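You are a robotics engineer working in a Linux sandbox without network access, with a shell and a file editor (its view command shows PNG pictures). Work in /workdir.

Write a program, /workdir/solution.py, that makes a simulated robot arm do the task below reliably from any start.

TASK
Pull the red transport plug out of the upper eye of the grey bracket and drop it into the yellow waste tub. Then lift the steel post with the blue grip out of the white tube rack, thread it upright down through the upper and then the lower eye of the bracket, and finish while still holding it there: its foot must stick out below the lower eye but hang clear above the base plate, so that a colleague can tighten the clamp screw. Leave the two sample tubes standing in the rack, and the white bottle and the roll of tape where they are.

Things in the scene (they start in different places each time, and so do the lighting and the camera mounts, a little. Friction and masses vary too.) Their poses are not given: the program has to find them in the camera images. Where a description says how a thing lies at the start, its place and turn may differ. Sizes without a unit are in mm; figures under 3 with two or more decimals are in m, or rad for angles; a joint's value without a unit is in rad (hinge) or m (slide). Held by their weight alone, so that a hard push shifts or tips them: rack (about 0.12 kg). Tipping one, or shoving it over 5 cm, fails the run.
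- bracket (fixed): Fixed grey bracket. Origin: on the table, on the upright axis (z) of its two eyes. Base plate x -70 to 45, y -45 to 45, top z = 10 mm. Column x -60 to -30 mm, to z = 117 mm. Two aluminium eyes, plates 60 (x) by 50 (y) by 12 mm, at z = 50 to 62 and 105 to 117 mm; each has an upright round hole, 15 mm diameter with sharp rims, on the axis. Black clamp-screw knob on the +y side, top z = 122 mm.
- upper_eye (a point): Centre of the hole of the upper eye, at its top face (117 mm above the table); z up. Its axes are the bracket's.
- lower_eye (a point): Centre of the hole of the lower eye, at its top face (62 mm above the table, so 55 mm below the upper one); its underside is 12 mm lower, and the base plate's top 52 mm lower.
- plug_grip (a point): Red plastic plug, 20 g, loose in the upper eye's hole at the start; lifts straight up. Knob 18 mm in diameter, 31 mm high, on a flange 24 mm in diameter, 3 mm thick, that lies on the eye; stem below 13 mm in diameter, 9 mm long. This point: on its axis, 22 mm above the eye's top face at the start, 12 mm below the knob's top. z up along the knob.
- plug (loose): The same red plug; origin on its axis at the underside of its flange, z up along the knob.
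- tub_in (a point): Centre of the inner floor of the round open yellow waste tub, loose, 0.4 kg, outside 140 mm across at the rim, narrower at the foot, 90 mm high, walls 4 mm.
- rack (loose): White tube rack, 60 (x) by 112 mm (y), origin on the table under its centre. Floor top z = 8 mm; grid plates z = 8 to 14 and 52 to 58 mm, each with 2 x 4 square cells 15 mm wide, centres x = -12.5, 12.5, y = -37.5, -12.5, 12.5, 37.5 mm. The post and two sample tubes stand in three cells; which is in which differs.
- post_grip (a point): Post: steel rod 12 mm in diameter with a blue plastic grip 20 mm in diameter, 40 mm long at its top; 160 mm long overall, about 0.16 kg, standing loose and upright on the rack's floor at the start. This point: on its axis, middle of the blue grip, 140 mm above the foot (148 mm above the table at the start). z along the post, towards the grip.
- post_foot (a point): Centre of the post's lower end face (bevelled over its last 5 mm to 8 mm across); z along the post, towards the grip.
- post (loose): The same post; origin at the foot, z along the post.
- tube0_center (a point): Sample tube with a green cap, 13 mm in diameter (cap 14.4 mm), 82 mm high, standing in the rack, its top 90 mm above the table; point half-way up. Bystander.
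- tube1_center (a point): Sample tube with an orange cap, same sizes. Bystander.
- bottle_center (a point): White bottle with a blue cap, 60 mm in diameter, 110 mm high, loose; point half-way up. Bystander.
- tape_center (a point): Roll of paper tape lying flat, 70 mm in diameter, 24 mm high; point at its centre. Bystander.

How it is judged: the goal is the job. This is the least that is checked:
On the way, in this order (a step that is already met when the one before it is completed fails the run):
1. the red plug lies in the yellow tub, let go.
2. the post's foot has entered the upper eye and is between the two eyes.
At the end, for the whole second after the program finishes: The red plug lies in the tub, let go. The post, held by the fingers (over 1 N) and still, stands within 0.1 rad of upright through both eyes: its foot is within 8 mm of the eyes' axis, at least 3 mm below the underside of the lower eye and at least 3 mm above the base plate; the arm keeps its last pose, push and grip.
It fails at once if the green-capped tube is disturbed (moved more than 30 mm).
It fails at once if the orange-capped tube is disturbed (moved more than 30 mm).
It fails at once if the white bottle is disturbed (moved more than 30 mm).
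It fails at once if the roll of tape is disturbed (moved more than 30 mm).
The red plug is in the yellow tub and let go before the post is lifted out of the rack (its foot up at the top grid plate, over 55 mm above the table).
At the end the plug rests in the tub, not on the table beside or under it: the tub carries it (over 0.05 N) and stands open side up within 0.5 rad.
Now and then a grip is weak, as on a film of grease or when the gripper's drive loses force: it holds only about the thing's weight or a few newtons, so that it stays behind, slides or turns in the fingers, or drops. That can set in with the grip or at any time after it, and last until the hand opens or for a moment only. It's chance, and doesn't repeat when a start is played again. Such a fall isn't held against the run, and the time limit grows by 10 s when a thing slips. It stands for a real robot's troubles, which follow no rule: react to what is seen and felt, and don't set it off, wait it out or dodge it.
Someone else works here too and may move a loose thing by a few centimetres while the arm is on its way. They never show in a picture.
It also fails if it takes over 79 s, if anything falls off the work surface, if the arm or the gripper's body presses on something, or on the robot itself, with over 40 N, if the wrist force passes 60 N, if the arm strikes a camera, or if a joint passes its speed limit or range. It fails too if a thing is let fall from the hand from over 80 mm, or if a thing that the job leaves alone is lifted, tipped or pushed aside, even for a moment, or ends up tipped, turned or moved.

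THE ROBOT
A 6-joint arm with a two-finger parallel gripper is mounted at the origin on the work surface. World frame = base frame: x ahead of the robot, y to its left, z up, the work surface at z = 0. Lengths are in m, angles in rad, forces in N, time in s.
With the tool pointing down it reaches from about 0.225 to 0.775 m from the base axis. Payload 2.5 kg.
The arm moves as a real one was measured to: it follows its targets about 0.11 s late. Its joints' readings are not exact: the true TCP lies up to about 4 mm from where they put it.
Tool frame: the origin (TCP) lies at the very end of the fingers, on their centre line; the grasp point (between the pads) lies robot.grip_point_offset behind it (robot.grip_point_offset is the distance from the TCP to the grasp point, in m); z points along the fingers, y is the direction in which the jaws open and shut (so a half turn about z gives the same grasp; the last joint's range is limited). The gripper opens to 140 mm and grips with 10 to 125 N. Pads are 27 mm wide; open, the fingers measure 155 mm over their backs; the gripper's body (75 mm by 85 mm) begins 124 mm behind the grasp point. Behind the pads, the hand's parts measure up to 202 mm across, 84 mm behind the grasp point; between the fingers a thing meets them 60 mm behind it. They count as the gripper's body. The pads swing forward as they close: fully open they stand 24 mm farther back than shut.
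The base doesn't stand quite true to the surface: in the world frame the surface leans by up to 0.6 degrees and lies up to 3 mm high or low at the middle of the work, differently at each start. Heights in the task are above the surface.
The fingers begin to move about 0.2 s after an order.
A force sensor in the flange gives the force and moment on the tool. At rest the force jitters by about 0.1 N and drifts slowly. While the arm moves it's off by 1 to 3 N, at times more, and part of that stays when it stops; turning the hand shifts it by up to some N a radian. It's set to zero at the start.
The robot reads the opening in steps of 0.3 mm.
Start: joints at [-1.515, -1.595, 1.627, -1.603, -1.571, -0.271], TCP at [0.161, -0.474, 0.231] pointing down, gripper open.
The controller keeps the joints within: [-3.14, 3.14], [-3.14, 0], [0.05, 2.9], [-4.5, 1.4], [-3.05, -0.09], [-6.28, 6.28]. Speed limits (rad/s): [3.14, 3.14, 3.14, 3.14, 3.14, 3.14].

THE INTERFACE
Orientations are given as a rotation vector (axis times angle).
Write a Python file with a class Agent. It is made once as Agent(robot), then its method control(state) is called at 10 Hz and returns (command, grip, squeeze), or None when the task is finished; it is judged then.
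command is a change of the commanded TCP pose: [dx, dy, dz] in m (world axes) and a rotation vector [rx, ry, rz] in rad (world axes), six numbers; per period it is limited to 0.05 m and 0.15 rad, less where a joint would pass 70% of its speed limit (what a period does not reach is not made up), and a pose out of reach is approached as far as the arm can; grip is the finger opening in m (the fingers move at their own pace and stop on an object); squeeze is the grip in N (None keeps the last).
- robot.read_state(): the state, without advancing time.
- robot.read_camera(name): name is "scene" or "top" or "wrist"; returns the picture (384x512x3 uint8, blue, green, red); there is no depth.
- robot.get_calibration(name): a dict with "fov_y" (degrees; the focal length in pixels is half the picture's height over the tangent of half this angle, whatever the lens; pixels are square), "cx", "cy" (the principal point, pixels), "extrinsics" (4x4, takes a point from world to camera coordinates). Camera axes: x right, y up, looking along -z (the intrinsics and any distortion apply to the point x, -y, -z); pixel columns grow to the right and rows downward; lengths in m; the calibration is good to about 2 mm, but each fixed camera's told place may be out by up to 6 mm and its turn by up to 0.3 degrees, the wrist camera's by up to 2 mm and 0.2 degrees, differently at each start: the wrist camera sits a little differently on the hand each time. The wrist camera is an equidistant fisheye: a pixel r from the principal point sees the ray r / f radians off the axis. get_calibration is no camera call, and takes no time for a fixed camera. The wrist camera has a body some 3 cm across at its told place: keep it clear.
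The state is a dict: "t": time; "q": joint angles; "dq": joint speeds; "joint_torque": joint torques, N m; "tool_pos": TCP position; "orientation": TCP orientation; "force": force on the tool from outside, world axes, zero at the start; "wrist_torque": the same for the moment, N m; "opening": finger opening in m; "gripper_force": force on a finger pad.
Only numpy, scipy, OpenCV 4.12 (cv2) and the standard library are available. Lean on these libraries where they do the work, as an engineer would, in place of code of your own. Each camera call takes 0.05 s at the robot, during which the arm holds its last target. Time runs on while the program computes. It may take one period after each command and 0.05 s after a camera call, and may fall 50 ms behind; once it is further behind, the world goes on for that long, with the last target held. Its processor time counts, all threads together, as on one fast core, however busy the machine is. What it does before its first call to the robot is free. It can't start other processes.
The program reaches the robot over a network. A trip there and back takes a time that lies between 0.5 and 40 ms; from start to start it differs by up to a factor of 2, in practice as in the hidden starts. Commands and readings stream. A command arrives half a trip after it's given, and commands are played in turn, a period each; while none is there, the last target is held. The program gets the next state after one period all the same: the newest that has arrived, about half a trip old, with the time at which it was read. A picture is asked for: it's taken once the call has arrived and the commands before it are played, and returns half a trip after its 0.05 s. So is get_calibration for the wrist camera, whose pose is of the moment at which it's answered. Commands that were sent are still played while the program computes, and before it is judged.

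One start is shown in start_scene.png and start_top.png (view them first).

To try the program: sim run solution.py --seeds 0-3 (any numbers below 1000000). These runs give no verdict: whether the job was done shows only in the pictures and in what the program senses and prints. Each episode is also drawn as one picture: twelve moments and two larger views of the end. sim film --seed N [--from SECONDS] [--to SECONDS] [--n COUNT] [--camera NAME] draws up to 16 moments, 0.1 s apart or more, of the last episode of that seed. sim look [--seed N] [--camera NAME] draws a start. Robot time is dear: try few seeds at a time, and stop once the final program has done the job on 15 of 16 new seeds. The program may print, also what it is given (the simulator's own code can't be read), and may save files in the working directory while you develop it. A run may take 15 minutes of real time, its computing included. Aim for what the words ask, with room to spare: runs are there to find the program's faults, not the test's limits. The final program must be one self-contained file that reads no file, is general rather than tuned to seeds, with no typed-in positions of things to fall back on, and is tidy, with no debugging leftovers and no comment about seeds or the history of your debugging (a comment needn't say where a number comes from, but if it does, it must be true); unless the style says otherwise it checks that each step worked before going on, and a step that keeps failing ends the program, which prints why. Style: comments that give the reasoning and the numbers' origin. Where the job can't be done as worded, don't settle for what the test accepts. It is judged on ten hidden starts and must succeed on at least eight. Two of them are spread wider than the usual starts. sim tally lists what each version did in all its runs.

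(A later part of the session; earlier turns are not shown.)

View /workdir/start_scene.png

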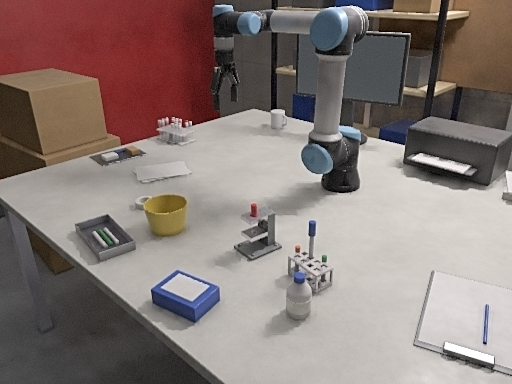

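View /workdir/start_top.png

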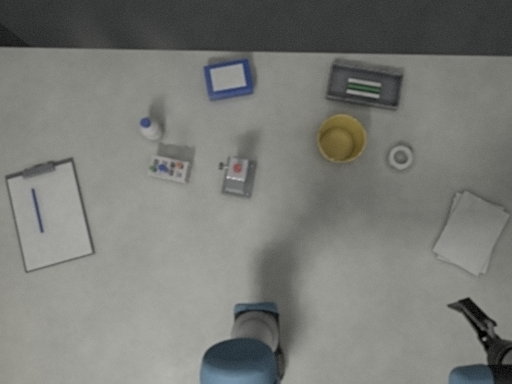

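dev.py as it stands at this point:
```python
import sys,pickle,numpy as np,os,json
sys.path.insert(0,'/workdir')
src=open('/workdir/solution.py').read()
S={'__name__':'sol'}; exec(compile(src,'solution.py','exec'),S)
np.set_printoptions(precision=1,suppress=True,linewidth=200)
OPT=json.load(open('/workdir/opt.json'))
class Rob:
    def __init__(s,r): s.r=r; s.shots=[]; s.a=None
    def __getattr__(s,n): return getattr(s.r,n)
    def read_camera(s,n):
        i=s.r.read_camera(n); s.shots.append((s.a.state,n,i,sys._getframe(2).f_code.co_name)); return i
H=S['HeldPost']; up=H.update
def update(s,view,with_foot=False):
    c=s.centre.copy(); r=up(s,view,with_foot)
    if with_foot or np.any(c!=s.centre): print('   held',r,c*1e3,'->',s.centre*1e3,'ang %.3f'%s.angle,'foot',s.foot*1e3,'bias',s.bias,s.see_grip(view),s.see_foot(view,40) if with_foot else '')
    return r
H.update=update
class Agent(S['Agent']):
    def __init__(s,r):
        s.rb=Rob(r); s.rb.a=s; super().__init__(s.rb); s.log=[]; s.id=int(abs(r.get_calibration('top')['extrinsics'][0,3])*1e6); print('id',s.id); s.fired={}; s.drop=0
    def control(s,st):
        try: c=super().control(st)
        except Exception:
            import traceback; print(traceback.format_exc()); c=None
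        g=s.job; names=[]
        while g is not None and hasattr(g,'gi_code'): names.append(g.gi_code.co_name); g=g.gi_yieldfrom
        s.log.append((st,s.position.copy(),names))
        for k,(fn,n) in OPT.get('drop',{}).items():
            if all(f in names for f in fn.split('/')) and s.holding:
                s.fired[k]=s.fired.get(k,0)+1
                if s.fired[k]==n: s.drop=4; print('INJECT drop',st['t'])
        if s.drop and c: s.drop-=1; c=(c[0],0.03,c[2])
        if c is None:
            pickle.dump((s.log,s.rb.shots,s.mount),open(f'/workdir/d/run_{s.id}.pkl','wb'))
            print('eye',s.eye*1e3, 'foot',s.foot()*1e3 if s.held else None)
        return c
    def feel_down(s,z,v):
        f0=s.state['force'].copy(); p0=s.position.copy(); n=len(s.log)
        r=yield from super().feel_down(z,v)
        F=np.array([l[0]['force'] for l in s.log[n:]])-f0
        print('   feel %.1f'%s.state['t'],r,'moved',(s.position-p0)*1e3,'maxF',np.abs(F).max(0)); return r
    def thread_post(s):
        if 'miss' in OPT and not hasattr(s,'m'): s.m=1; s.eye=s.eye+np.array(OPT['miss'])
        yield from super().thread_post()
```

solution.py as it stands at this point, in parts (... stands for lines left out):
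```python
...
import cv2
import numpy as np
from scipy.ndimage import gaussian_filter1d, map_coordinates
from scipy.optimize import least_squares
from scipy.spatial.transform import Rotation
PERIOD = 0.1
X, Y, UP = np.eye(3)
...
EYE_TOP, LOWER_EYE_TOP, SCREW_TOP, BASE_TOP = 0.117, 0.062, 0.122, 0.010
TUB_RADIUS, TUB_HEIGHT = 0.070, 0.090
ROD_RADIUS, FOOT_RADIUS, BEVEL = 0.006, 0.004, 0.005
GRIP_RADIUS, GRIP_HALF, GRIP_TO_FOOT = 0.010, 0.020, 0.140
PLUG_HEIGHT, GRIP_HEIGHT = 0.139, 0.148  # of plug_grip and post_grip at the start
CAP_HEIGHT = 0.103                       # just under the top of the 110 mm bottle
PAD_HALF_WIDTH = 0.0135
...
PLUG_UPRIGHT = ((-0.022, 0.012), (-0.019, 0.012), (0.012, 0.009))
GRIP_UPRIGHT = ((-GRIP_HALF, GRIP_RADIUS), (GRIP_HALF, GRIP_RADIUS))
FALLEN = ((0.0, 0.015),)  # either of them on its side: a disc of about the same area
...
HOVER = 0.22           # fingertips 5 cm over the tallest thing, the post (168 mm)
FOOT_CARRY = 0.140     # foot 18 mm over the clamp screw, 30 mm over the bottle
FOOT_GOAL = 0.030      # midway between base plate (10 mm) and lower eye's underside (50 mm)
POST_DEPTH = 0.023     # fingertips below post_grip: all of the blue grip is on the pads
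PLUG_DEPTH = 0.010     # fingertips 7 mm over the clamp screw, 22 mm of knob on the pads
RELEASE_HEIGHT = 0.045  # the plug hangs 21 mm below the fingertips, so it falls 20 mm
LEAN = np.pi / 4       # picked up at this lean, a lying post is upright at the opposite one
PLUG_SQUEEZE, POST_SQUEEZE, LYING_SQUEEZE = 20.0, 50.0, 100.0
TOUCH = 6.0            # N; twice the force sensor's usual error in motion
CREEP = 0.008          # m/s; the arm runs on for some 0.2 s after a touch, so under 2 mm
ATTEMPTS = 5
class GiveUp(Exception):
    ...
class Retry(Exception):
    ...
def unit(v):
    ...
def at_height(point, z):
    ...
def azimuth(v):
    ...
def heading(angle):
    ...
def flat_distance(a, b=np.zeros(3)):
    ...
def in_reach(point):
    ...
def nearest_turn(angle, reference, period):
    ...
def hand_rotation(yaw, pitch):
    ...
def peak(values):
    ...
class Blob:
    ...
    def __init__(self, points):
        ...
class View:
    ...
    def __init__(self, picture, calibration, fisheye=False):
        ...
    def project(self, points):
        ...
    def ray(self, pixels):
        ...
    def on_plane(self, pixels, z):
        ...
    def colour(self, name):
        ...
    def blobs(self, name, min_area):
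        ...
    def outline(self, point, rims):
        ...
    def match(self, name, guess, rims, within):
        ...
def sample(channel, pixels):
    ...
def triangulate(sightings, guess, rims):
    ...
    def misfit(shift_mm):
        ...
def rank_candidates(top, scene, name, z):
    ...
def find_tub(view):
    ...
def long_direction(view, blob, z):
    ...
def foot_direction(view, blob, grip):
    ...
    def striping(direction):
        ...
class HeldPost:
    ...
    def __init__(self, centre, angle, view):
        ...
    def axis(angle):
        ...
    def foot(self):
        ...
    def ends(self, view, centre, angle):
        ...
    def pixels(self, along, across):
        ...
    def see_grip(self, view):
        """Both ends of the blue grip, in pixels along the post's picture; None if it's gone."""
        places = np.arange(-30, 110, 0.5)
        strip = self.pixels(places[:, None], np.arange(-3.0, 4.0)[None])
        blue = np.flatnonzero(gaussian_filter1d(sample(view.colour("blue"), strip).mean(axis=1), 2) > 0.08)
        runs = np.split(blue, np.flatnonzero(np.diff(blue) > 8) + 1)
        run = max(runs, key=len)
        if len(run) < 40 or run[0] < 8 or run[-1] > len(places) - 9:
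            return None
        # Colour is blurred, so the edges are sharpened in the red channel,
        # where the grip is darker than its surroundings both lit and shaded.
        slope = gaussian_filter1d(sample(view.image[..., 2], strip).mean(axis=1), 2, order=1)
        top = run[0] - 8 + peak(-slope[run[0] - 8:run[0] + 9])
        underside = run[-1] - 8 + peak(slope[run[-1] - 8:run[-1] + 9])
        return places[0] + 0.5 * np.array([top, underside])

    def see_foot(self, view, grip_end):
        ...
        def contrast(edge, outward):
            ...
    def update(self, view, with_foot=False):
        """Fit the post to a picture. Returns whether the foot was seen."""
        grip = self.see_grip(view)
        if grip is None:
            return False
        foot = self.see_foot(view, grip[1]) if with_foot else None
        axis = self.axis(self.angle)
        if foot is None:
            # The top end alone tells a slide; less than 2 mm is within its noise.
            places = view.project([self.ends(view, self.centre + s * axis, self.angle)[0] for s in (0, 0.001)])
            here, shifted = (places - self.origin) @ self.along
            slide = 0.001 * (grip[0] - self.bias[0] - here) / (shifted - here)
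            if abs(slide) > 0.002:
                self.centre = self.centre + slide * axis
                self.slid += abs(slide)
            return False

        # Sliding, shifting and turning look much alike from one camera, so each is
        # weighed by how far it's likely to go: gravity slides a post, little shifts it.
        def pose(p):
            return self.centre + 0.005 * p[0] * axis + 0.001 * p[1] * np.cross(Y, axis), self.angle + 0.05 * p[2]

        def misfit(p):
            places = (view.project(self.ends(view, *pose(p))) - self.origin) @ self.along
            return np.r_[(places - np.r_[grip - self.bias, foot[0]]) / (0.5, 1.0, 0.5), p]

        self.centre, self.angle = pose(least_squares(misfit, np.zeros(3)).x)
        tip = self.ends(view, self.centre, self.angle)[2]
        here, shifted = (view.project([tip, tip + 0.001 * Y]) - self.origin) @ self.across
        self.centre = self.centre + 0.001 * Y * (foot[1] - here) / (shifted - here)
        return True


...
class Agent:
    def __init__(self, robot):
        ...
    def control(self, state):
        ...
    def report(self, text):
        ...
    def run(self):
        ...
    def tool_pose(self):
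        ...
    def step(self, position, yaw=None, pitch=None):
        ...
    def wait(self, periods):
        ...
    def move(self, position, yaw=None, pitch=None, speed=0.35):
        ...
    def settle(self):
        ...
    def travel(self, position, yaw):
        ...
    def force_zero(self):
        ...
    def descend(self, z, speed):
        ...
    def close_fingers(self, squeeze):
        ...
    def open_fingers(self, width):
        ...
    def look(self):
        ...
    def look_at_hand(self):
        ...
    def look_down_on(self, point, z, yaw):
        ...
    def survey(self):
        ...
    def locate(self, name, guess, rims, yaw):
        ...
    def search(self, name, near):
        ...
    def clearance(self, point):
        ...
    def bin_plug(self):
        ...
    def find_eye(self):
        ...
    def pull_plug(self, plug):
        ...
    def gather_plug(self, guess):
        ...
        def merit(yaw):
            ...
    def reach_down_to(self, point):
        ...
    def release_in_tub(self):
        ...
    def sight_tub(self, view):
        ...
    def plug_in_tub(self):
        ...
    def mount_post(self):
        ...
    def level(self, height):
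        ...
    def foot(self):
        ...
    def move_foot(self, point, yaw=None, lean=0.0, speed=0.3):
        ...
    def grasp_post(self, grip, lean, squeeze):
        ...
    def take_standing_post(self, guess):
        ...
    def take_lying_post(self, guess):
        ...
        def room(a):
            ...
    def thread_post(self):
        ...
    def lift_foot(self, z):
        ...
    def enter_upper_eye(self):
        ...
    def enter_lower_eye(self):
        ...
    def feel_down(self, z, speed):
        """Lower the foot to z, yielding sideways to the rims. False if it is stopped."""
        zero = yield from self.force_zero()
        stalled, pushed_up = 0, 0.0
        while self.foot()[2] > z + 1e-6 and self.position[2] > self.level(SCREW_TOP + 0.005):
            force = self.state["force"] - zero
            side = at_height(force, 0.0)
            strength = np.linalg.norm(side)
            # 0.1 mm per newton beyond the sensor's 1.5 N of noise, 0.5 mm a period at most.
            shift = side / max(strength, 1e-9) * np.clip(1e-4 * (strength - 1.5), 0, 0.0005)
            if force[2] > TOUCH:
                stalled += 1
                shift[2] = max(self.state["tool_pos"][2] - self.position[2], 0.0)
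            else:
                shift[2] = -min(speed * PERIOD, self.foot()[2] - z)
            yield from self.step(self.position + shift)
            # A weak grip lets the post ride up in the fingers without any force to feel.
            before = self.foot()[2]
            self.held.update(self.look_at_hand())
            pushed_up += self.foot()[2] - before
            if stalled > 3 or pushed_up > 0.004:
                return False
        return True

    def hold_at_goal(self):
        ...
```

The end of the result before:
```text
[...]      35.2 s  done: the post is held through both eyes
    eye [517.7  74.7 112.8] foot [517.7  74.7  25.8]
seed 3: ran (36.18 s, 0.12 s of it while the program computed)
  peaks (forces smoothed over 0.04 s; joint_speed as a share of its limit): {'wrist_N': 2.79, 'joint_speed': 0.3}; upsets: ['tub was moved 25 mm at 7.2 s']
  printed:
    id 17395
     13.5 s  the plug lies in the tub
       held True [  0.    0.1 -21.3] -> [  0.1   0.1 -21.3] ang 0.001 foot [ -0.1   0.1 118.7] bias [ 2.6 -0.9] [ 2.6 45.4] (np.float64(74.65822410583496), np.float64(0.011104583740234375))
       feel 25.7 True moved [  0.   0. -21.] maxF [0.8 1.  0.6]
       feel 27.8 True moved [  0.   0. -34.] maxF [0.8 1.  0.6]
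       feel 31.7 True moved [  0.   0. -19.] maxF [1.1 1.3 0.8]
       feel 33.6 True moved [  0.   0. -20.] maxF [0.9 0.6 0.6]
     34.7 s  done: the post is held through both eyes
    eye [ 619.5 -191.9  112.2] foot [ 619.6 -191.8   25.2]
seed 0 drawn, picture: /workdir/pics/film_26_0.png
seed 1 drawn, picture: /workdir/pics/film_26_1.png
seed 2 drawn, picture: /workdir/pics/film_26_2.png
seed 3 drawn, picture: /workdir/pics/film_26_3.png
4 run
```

```bash
cd /workdir; sed -i "s/s.shots.append((s.a.state,n,i,sys._getframe(2).f_code.co_name))/w=sys._getframe(2).f_code.co_name; s.shots.append((s.a.state,n,S['cv2'].imencode('.jpg',i,[1,97,7,0x111111])[1],w))/" dev.py; sim run dev.py --seeds 1 | grep -v held; cat > v.py <<'E'
import pickle,sys,cv2,numpy as np
log,sh,m=pickle.load(open(f'd/run_{sys.argv[1]}.pkl','rb'))
t0,t1=float(sys.argv[2]),float(sys.argv[3]); full=len(sys.argv)>4
sh=[s for s in sh if t0<=s[0]['t']<=t1 and s[1]=='wrist' and not(full and s[3]=='feel_down')]
N,C=(16,4) if full else (24,8)
sh=[sh[i] for i in np.unique(np.linspace(0,len(sh)-1,N).astype(int))]
I=[]
for s in sh:
    i=cv2.imdecode(s[2],1)
    if not full: i=cv2.resize(i[160:280,218:278],None,fx=4,fy=4,interpolation=cv2.INTER_CUBIC)
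    I.append(cv2.putText(i,'%.1f %s'%(s[0]['t'],s[3]),(3,15),0,.5,(0,255,255),1))
while len(I)%C: I.append(I[0]*0)
cv2.imwrite('m.png',np.vstack([np.hstack(I[k:k+C]) for k in range(0,len(I),C)]))
E
python3 v.py 22963 17 37
```

View /workdir/m.png

```text
seed 1: ran (52.37 s)
  peaks (forces smoothed over 0.04 s; joint_speed as a share of its limit): {'wrist_N': 5.37, 'joint_speed': 0.44}
  printed:
    id 22963
     12.8 s  the plug lies in the tub
       feel 26.2 True moved [  0.   0. -21.] maxF [1.1 0.8 0.5]
       feel 28.4 True moved [  0.   0. -34.] maxF [1.  0.7 1.2]
       feel 30.5 False moved [ 0.   0.  -9.6] maxF [1.3 0.7 0.5]
       feel 33.8 False moved [  0.    0.  -13.6] maxF [1.2 1.1 1.4]
       feel 36.7 True moved [ 0.   0.  -9.3] maxF [0.7 0.8 3.1]
       feel 38.5 True moved [  0.5   0.2 -20. ] maxF [2.7 1.7 1.5]
     39.7 s  post: the grip has slipped
       feel 41.4 True moved [  0.2   0.1 -17. ] maxF [2.  1.1 1.1]
     41.4 s  post: set down to be gripped anew
    eye [510.4 211.9 113.1] foot [507.1 210.7  26.1]
seed 1 drawn, picture: /workdir/pics/film_27_1.png
1 run
```

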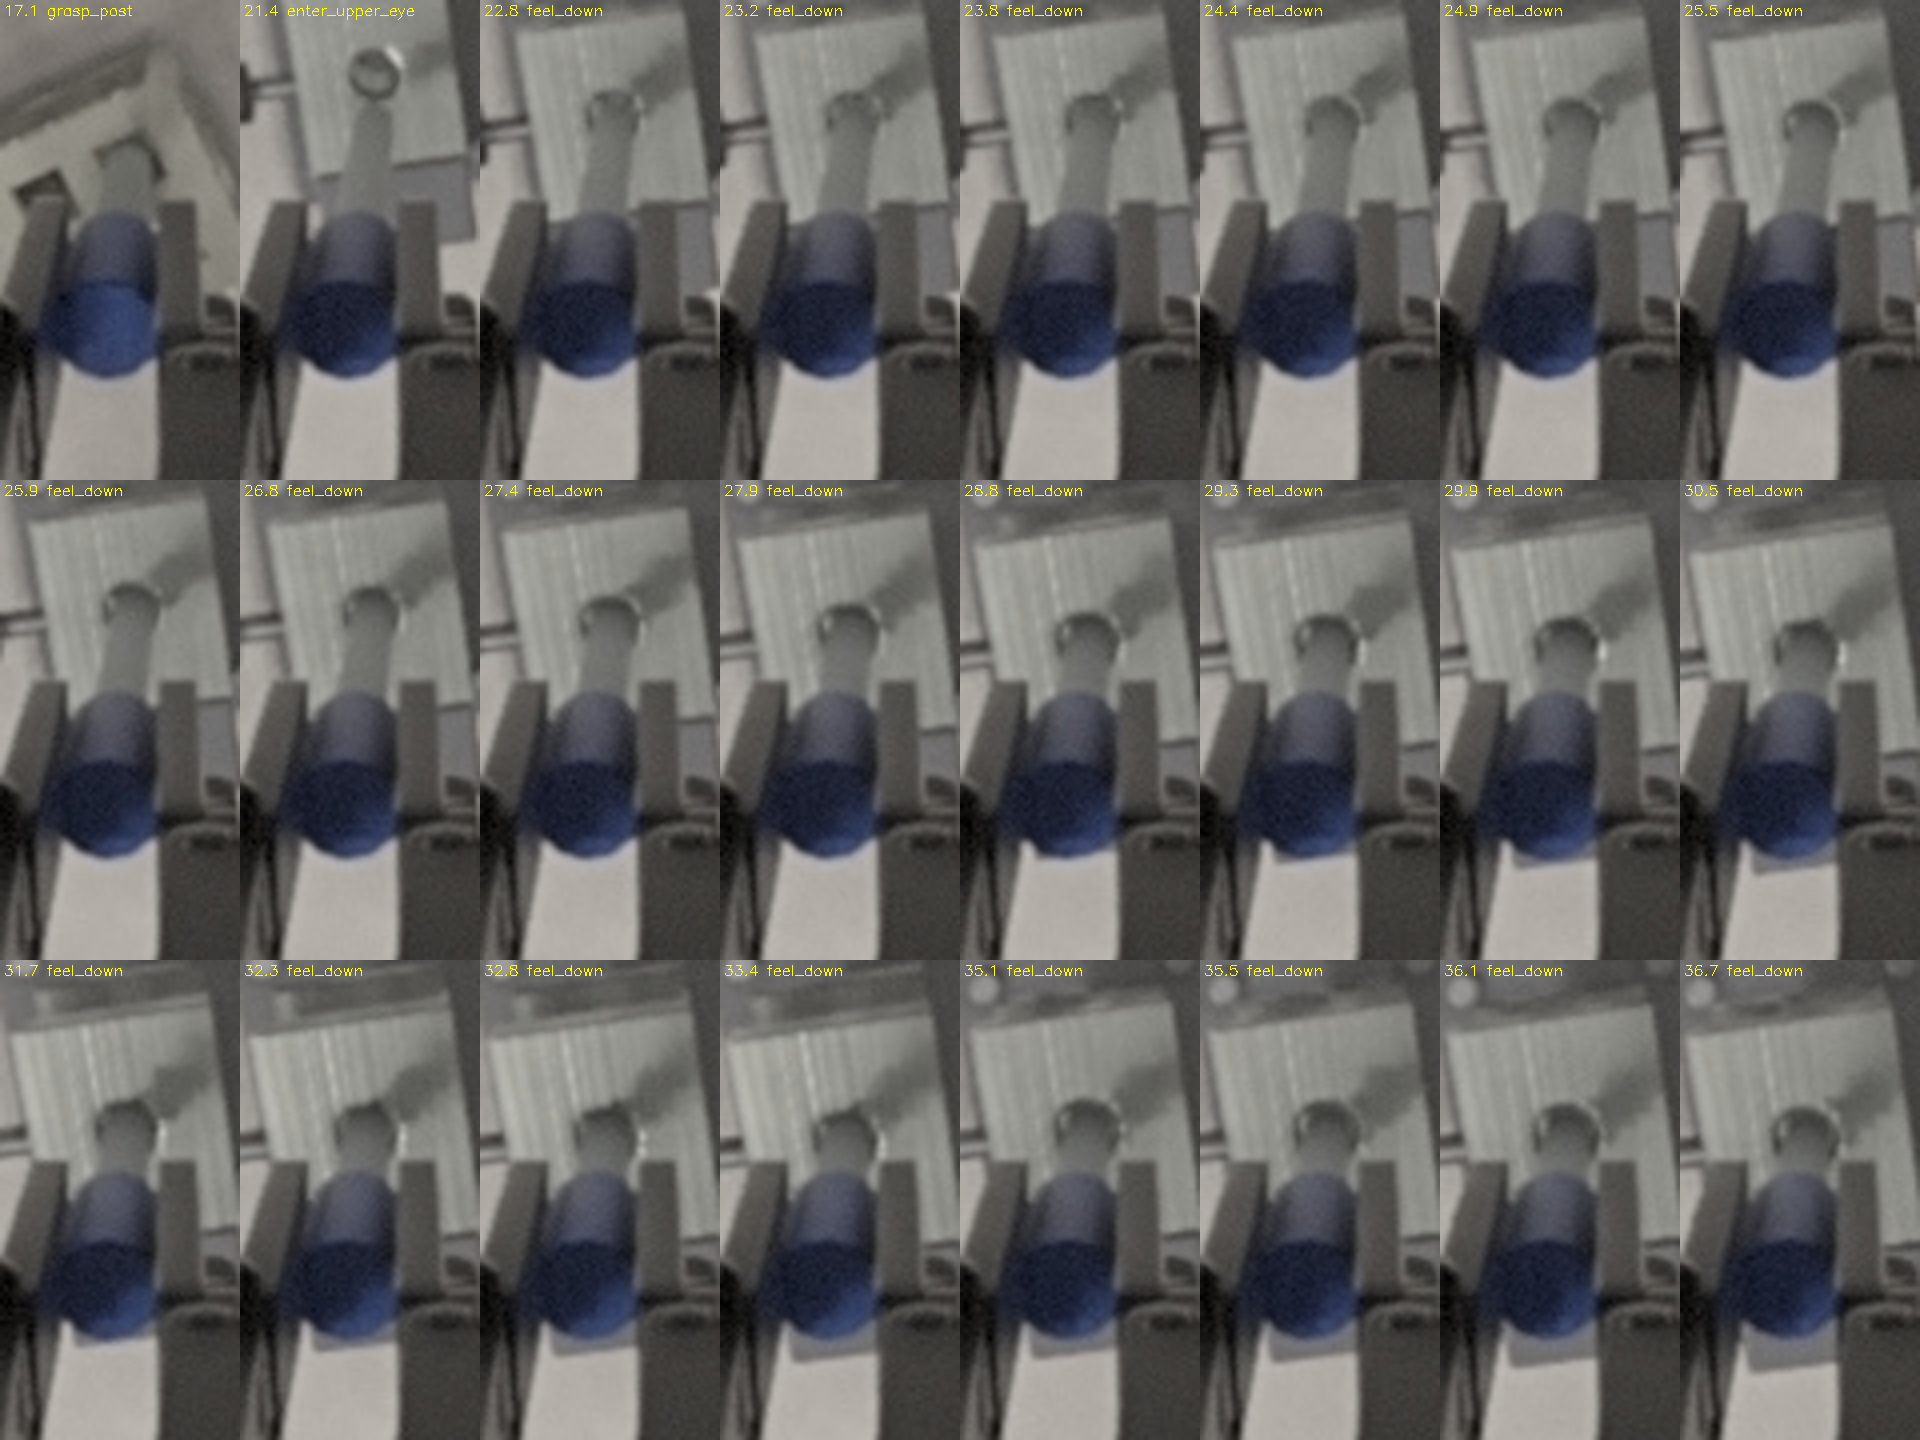

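```bash
cd /workdir; python3 - <<'E'
t=open('solution.py').read()
def rep(a,b):
    global t
    assert t.count(a)==1,a
    t=t.replace(a,b)
rep('''        # Colour is blurred, so the edges are sharpened in the red channel,
        # where the grip is darker than its surroundings both lit and shaded.
        slope = gaussian_filter1d(sample(view.image[..., 2], strip).mean(axis=1), 2, order=1)
''','''        # Colour is blurred, so the edges are sharpened in the red channel, where the grip
        # is dark both lit and shaded. By ratio its edge outdoes any grey one behind it.
        red = np.log(sample(view.image[..., 2], strip).mean(axis=1) + 0.1)
        slope = gaussian_filter1d(red, 2, order=1)
''')
rep('''            # The top end alone tells a slide; less than 2 mm is within its noise.
            places = view.project([self.ends(view, self.centre + s * axis, self.angle)[0] for s in (0, 0.001)])
            here, shifted = (places - self.origin) @ self.along
            slide = 0.001 * (grip[0] - self.bias[0] - here) / (shifted - here)
            if abs(slide) > 0.002:
''','''            # A slide moves both ends of the grip; less than 2.5 mm is within their noise.
            places = view.project([self.ends(view, self.centre + s * axis, self.angle)[:2] for s in (0, 0.001)])
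            here, shifted = (places - self.origin) @ self.along
            slides = 0.001 * (grip - self.bias - here) / (shifted - here)
            slide = np.median([0.0, *slides])  # as much as both agree on
            if abs(slide) > 0.0025:
''')
rep('''        stalled, pushed_up = 0, 0.0
''','''        periods, stalled, pushed_up = 0, 0, 0.0
''')
rep('''            before = self.foot()[2]
            self.held.update(self.look_at_hand())
            pushed_up += self.foot()[2] - before
''','''            periods += 1
            if periods % 3 == 0:
                before = self.foot()[2]
                self.held.update(self.look_at_hand())
                pushed_up += self.foot()[2] - before
''')
open('solution.py','w').write(t)
E
sim run dev.py --seeds 4-15 | grep -v -e drawn -e printed: -e 'feel.*True moved \[ *-\?0\. *-\?0\. ' | sed 's/np.float64//g; s/(forces.*limit)//'
```

```text
seed 4: ran (33.12 s)
  peaks : {'wrist_N': 2.74, 'joint_speed': 0.3}
    id 529
     13.0 s  the plug lies in the tub
       held True [  0.1   0.2 -18.7] -> [  0.1   0.6 -19.2] ang 0.008 foot [ -1.    0.6 120.8] bias [5.9 0.6] [ 5.8 46.2] ((72.60100555419922), (0.38455724716186523))
     31.8 s  done: the post is held through both eyes
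    eye [ 625.2 -229.   113.9] foot [ 625.2 -229.    26.9]
seed 5: ran (33.21 s)
  peaks : {'wrist_N': 3.24, 'joint_speed': 0.3}
    id 11552
     12.6 s  the plug lies in the tub
       held True [  0.    0.1 -19.7] -> [  0.4   1.2 -17. ] ang 0.010 foot [ -1.1   1.2 123. ] bias [ 4.1 -0.6] [ 6.4 46.8] ((73.64566230773926), (1.0665702819824219))
     31.9 s  done: the post is held through both eyes
    eye [ 541.3 -246.9  109.1] foot [ 541.3 -246.9   22.1]
seed 6: ran (34.11 s)
  peaks : {'wrist_N': 3.05, 'joint_speed': 0.33}
    id 25062
     12.3 s  the plug lies in the tub
       held True [  0.    0.1 -19.9] -> [  0.1   0.3 -20.1] ang 0.014 foot [ -1.8   0.3 119.9] bias [ 4.3 -0.5] [ 4.5 45.3] ((72.56680488586426), (0.29349184036254883))
     32.8 s  done: the post is held through both eyes
    eye [ 501.8 -150.2  115.6] foot [ 501.8 -150.2   28.6]
seed 7: ran (33.02 s)
  peaks : {'wrist_N': 2.78, 'joint_speed': 0.33}
    id 654
     12.6 s  the plug lies in the tub
       held True [  0.    0.1 -21.6] -> [  0.1  -0.3 -21.1] ang 0.008 foot [ -1.1  -0.3 118.9] bias [ 1.7 -1.6] [ 2.2 44.7] ((74.12894439697266), (-0.20343637466430664))
     31.7 s  done: the post is held through both eyes
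    eye [ 451.5 -148.5  113.9] foot [ 451.5 -148.5   26.9]
seed 8: ran (33.55 s)
  peaks : {'wrist_N': 2.52, 'joint_speed': 0.32}; upsets: ['tub was moved 16 mm at 7.9 s']
    id 14127
     12.8 s  the plug lies in the tub
       held True [  0.    0.1 -18.7] -> [  0.   -0.1 -18.6] ang 0.010 foot [ -1.4  -0.1 121.4] bias [ 4.  -0.6] [ 4.3 44.8] ((72.4628677368164), (-0.032167911529541016))
     32.2 s  done: the post is held through both eyes
    eye [ 527.5 -138.   114.1] foot [ 527.5 -138.    27.1]
seed 9: ran (75.18 s)
  peaks : {'wrist_N': 20.87, 'joint_speed': 0.5}; upsets: ['tub was moved 22 mm at 9.7 s']
    id 1769
     14.6 s  the plug lies in the tub
       held False [ -0.    0.2 -20. ] -> [ -0.    0.2 -20. ] ang 0.000 foot [ -0.    0.2 120. ] bias [5.3 0.2] None ((73.72503280639648), (1.2887792587280273))
       held False [ -0.    0.2 -20. ] -> [ -0.    0.2 -20. ] ang 0.000 foot [ -0.    0.2 120. ] bias [5.3 0.2] None ((73.73066329956055), (1.315800666809082))
       held True [ -0.    0.2 -20. ] -> [ 0.   0.9 -0.7] ang 0.043 foot [ -6.    0.9 139.2] bias [5.3 0.2] [19.1 46.2] ((73.81400108337402), (1.2570428848266602))
       held False [ 0.   0.9 -0.7] -> [ 0.2  0.9 -4.7] ang 0.043 foot [ -5.8   0.9 135.2] bias [5.3 0.2] [16.  46.2] 
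       feel 28.8 False moved [  0.    0.  -14.4] maxF [1.1 1.2 0.5]
       feel 32.0 False moved [ -0.    0.  -10.1] maxF [1.8 0.7 8.5]
       held False [ 0.2  0.9 -4.7] -> [  0.9   0.9 -20.9] ang 0.043 foot [ -5.1   0.9 118.9] bias [5.3 0.2] [ 6.5 46.3] 
       feel 35.3 False moved [  0.  -0. -27.] maxF [1.2 0.8 1. ]
     35.3 s  post: it doesn't go in; measuring it again
       held True [  0.9   0.9 -20.9] -> [0.2 0.8 6.6] ang 0.060 foot [ -8.2   0.8 146.3] bias [5.3 0.2] [24.3 46.1] ((73.84949493408203), (1.2986736297607422))
       held False [0.2 0.8 6.6] -> [0.4 0.8 3.9] ang 0.060 foot [ -8.1   0.8 143.6] bias [5.3 0.2] [21.3 46.2] 
       held False [0.4 0.8 3.9] -> [0.6 0.8 0.4] ang 0.060 foot [ -7.9   0.8 140.1] bias [5.3 0.2] [19.7 46.2] 
       feel 39.2 False moved [ 0.   0.  -4.8] maxF [0.9 0.5 0.5]
       held False [0.6 0.8 0.4] -> [ 0.9  0.8 -3.9] ang 0.060 foot [ -7.6   0.8 135.8] bias [5.3 0.2] [17.6 46.2] 
       feel 41.2 False moved [ 0.   0.  -7.2] maxF [0.6 0.5 0.6]
       held False [ 0.9  0.8 -3.9] -> [  1.4   0.8 -11.9] ang 0.060 foot [ -7.1   0.8 127.8] bias [5.3 0.2] [13.5 46.1] 
       feel 46.5 False moved [ 0.  0. -9.] maxF [0.7 0.4 0.7]
     46.5 s  post: it doesn't go in; measuring it again
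       held False [  1.4   0.8 -11.9] -> [  1.4   0.8 -11.9] ang 0.060 foot [ -7.1   0.8 127.8] bias [5.3 0.2] None ((73.79577445983887), (1.3073978424072266))
       held False [  1.4   0.8 -11.9] -> [  1.4   0.8 -11.9] ang 0.060 foot [ -7.1   0.8 127.8] bias [5.3 0.2] None ((73.7558650970459), (1.3555793762207031))
       held True [  1.4   0.8 -11.9] -> [  0.9   1.5 -19.5] ang 0.012 foot [ -0.9   1.5 120.5] bias [5.3 0.2] [ 7.  46.2] ((73.7550048828125), (1.204848289489746))
       held False [  0.9   1.5 -19.5] -> [  0.9   1.5 -22. ] ang 0.012 foot [ -0.8   1.5 118. ] bias [5.3 0.2] [ 5.5 46.1] 
     62.6 s  post: the grip has slipped
       feel 64.5 False moved [ -0.5  -0.1 -13.1] maxF [ 3.2  1.5 18.3]
     64.5 s  post: set down to be gripped anew
     73.8 s  done: the post is held through both eyes
    eye [472.8 356.5 112.2] foot [474.1 357.3  25.2]
seed 10: ran (34.31 s)
  peaks : {'wrist_N': 2.87, 'joint_speed': 0.44}
    id 39965
     12.7 s  the plug lies in the tub
       held True [  0.    0.2 -19.9] -> [  0.1  -0.8 -20.1] ang 0.018 foot [ -2.4  -0.8 119.9] bias [ 2.9 -1.4] [ 3.1 44.2] ((72.13936805725098), (-0.5994486808776855))
     33.0 s  done: the post is held through both eyes
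    eye [444.2 146.6 114.8] foot [444.2 146.6  27.8]
seed 11: ran (35.64 s)
  peaks : {'wrist_N': 2.81, 'joint_speed': 0.41}
    id 15940
     13.3 s  the plug lies in the tub
       held True [  0.   -0.  -20.9] -> [  0.    1.2 -21.5] ang -0.000 foot [  0.1   1.2 118.5] bias [ 3.9 -0.4] [ 3.4 45.6] ((74.49205207824707), (0.9829339981079102))
       feel 26.9 True moved [  0.   -0.1 -21. ] maxF [1.3 2.  1.5]
     34.3 s  done: the post is held through both eyes
    eye [468.8  96.  109.8] foot [468.8  96.   22.8]
seed 12: ran (34.0 s)
  peaks : {'wrist_N': 2.59, 'joint_speed': 0.5}
    id 4096
     13.6 s  the plug lies in the tub
       held True [  0.    0.1 -22. ] -> [  0.1   0.1 -22.3] ang 0.003 foot [ -0.3   0.1 117.7] bias [ 2.2 -1.4] [ 2.1 44.9] ((74.79453086853027), (0.006760120391845703))
     32.6 s  done: the post is held through both eyes
    eye [421.3 236.1 115.1] foot [421.3 236.1  28.1]
seed 13: ran (34.04 s)
  peaks : {'wrist_N': 2.59, 'joint_speed': 0.33}; upsets: ['tub was moved 32 mm at 6.7 s']
    id 18145
     13.2 s  the plug lies in the tub
       held True [  0.   -0.  -19.8] -> [  0.    1.3 -20.1] ang 0.009 foot [ -1.3   1.3 119.9] bias [ 5.  -0.2] [ 5.  45.4] ((72.9791088104248), (1.2736454010009766))
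     32.7 s  done: the post is held through both eyes
    eye [538.9 -86.8 113.3] foot [538.9 -86.8  26.3]
seed 14: ran (34.12 s)
  peaks : {'wrist_N': 2.62, 'joint_speed': 0.34}
    id 14070
     13.0 s  the plug lies in the tub
       held True [  0.    0.2 -20.8] -> [  0.    0.3 -20.5] ang 0.005 foot [ -0.7   0.3 119.5] bias [ 2.2 -1.1] [ 2.5 45. ] ((74.10112380981445), (0.1880021095275879))
     32.8 s  done: the post is held through both eyes
    eye [653.2  48.1 114.9] foot [653.2  48.1  27.9]
seed 15: ran (32.72 s)
  peaks : {'wrist_N': 2.35, 'joint_speed': 0.34}
    id 8624
     12.3 s  the plug lies in the tub
       held True [  0.    0.2 -21.4] -> [  0.1  -1.9 -21.7] ang 0.009 foot [ -1.2  -1.9 118.3] bias [ 3.3 -1.1] [ 3.2 45. ] ((73.73029899597168), (-1.6138238906860352))
     31.4 s  done: the post is held through both eyes
    eye [485.3 -94.3 111.9] foot [485.2 -94.2  24.9]
12 run
```

```bash
cd /workdir; python3 v.py 1769 18 50; cp m.png m2.png;  python3 v.py 11552 16 32
```

View /workdir/m2.png

View /workdir/m.png

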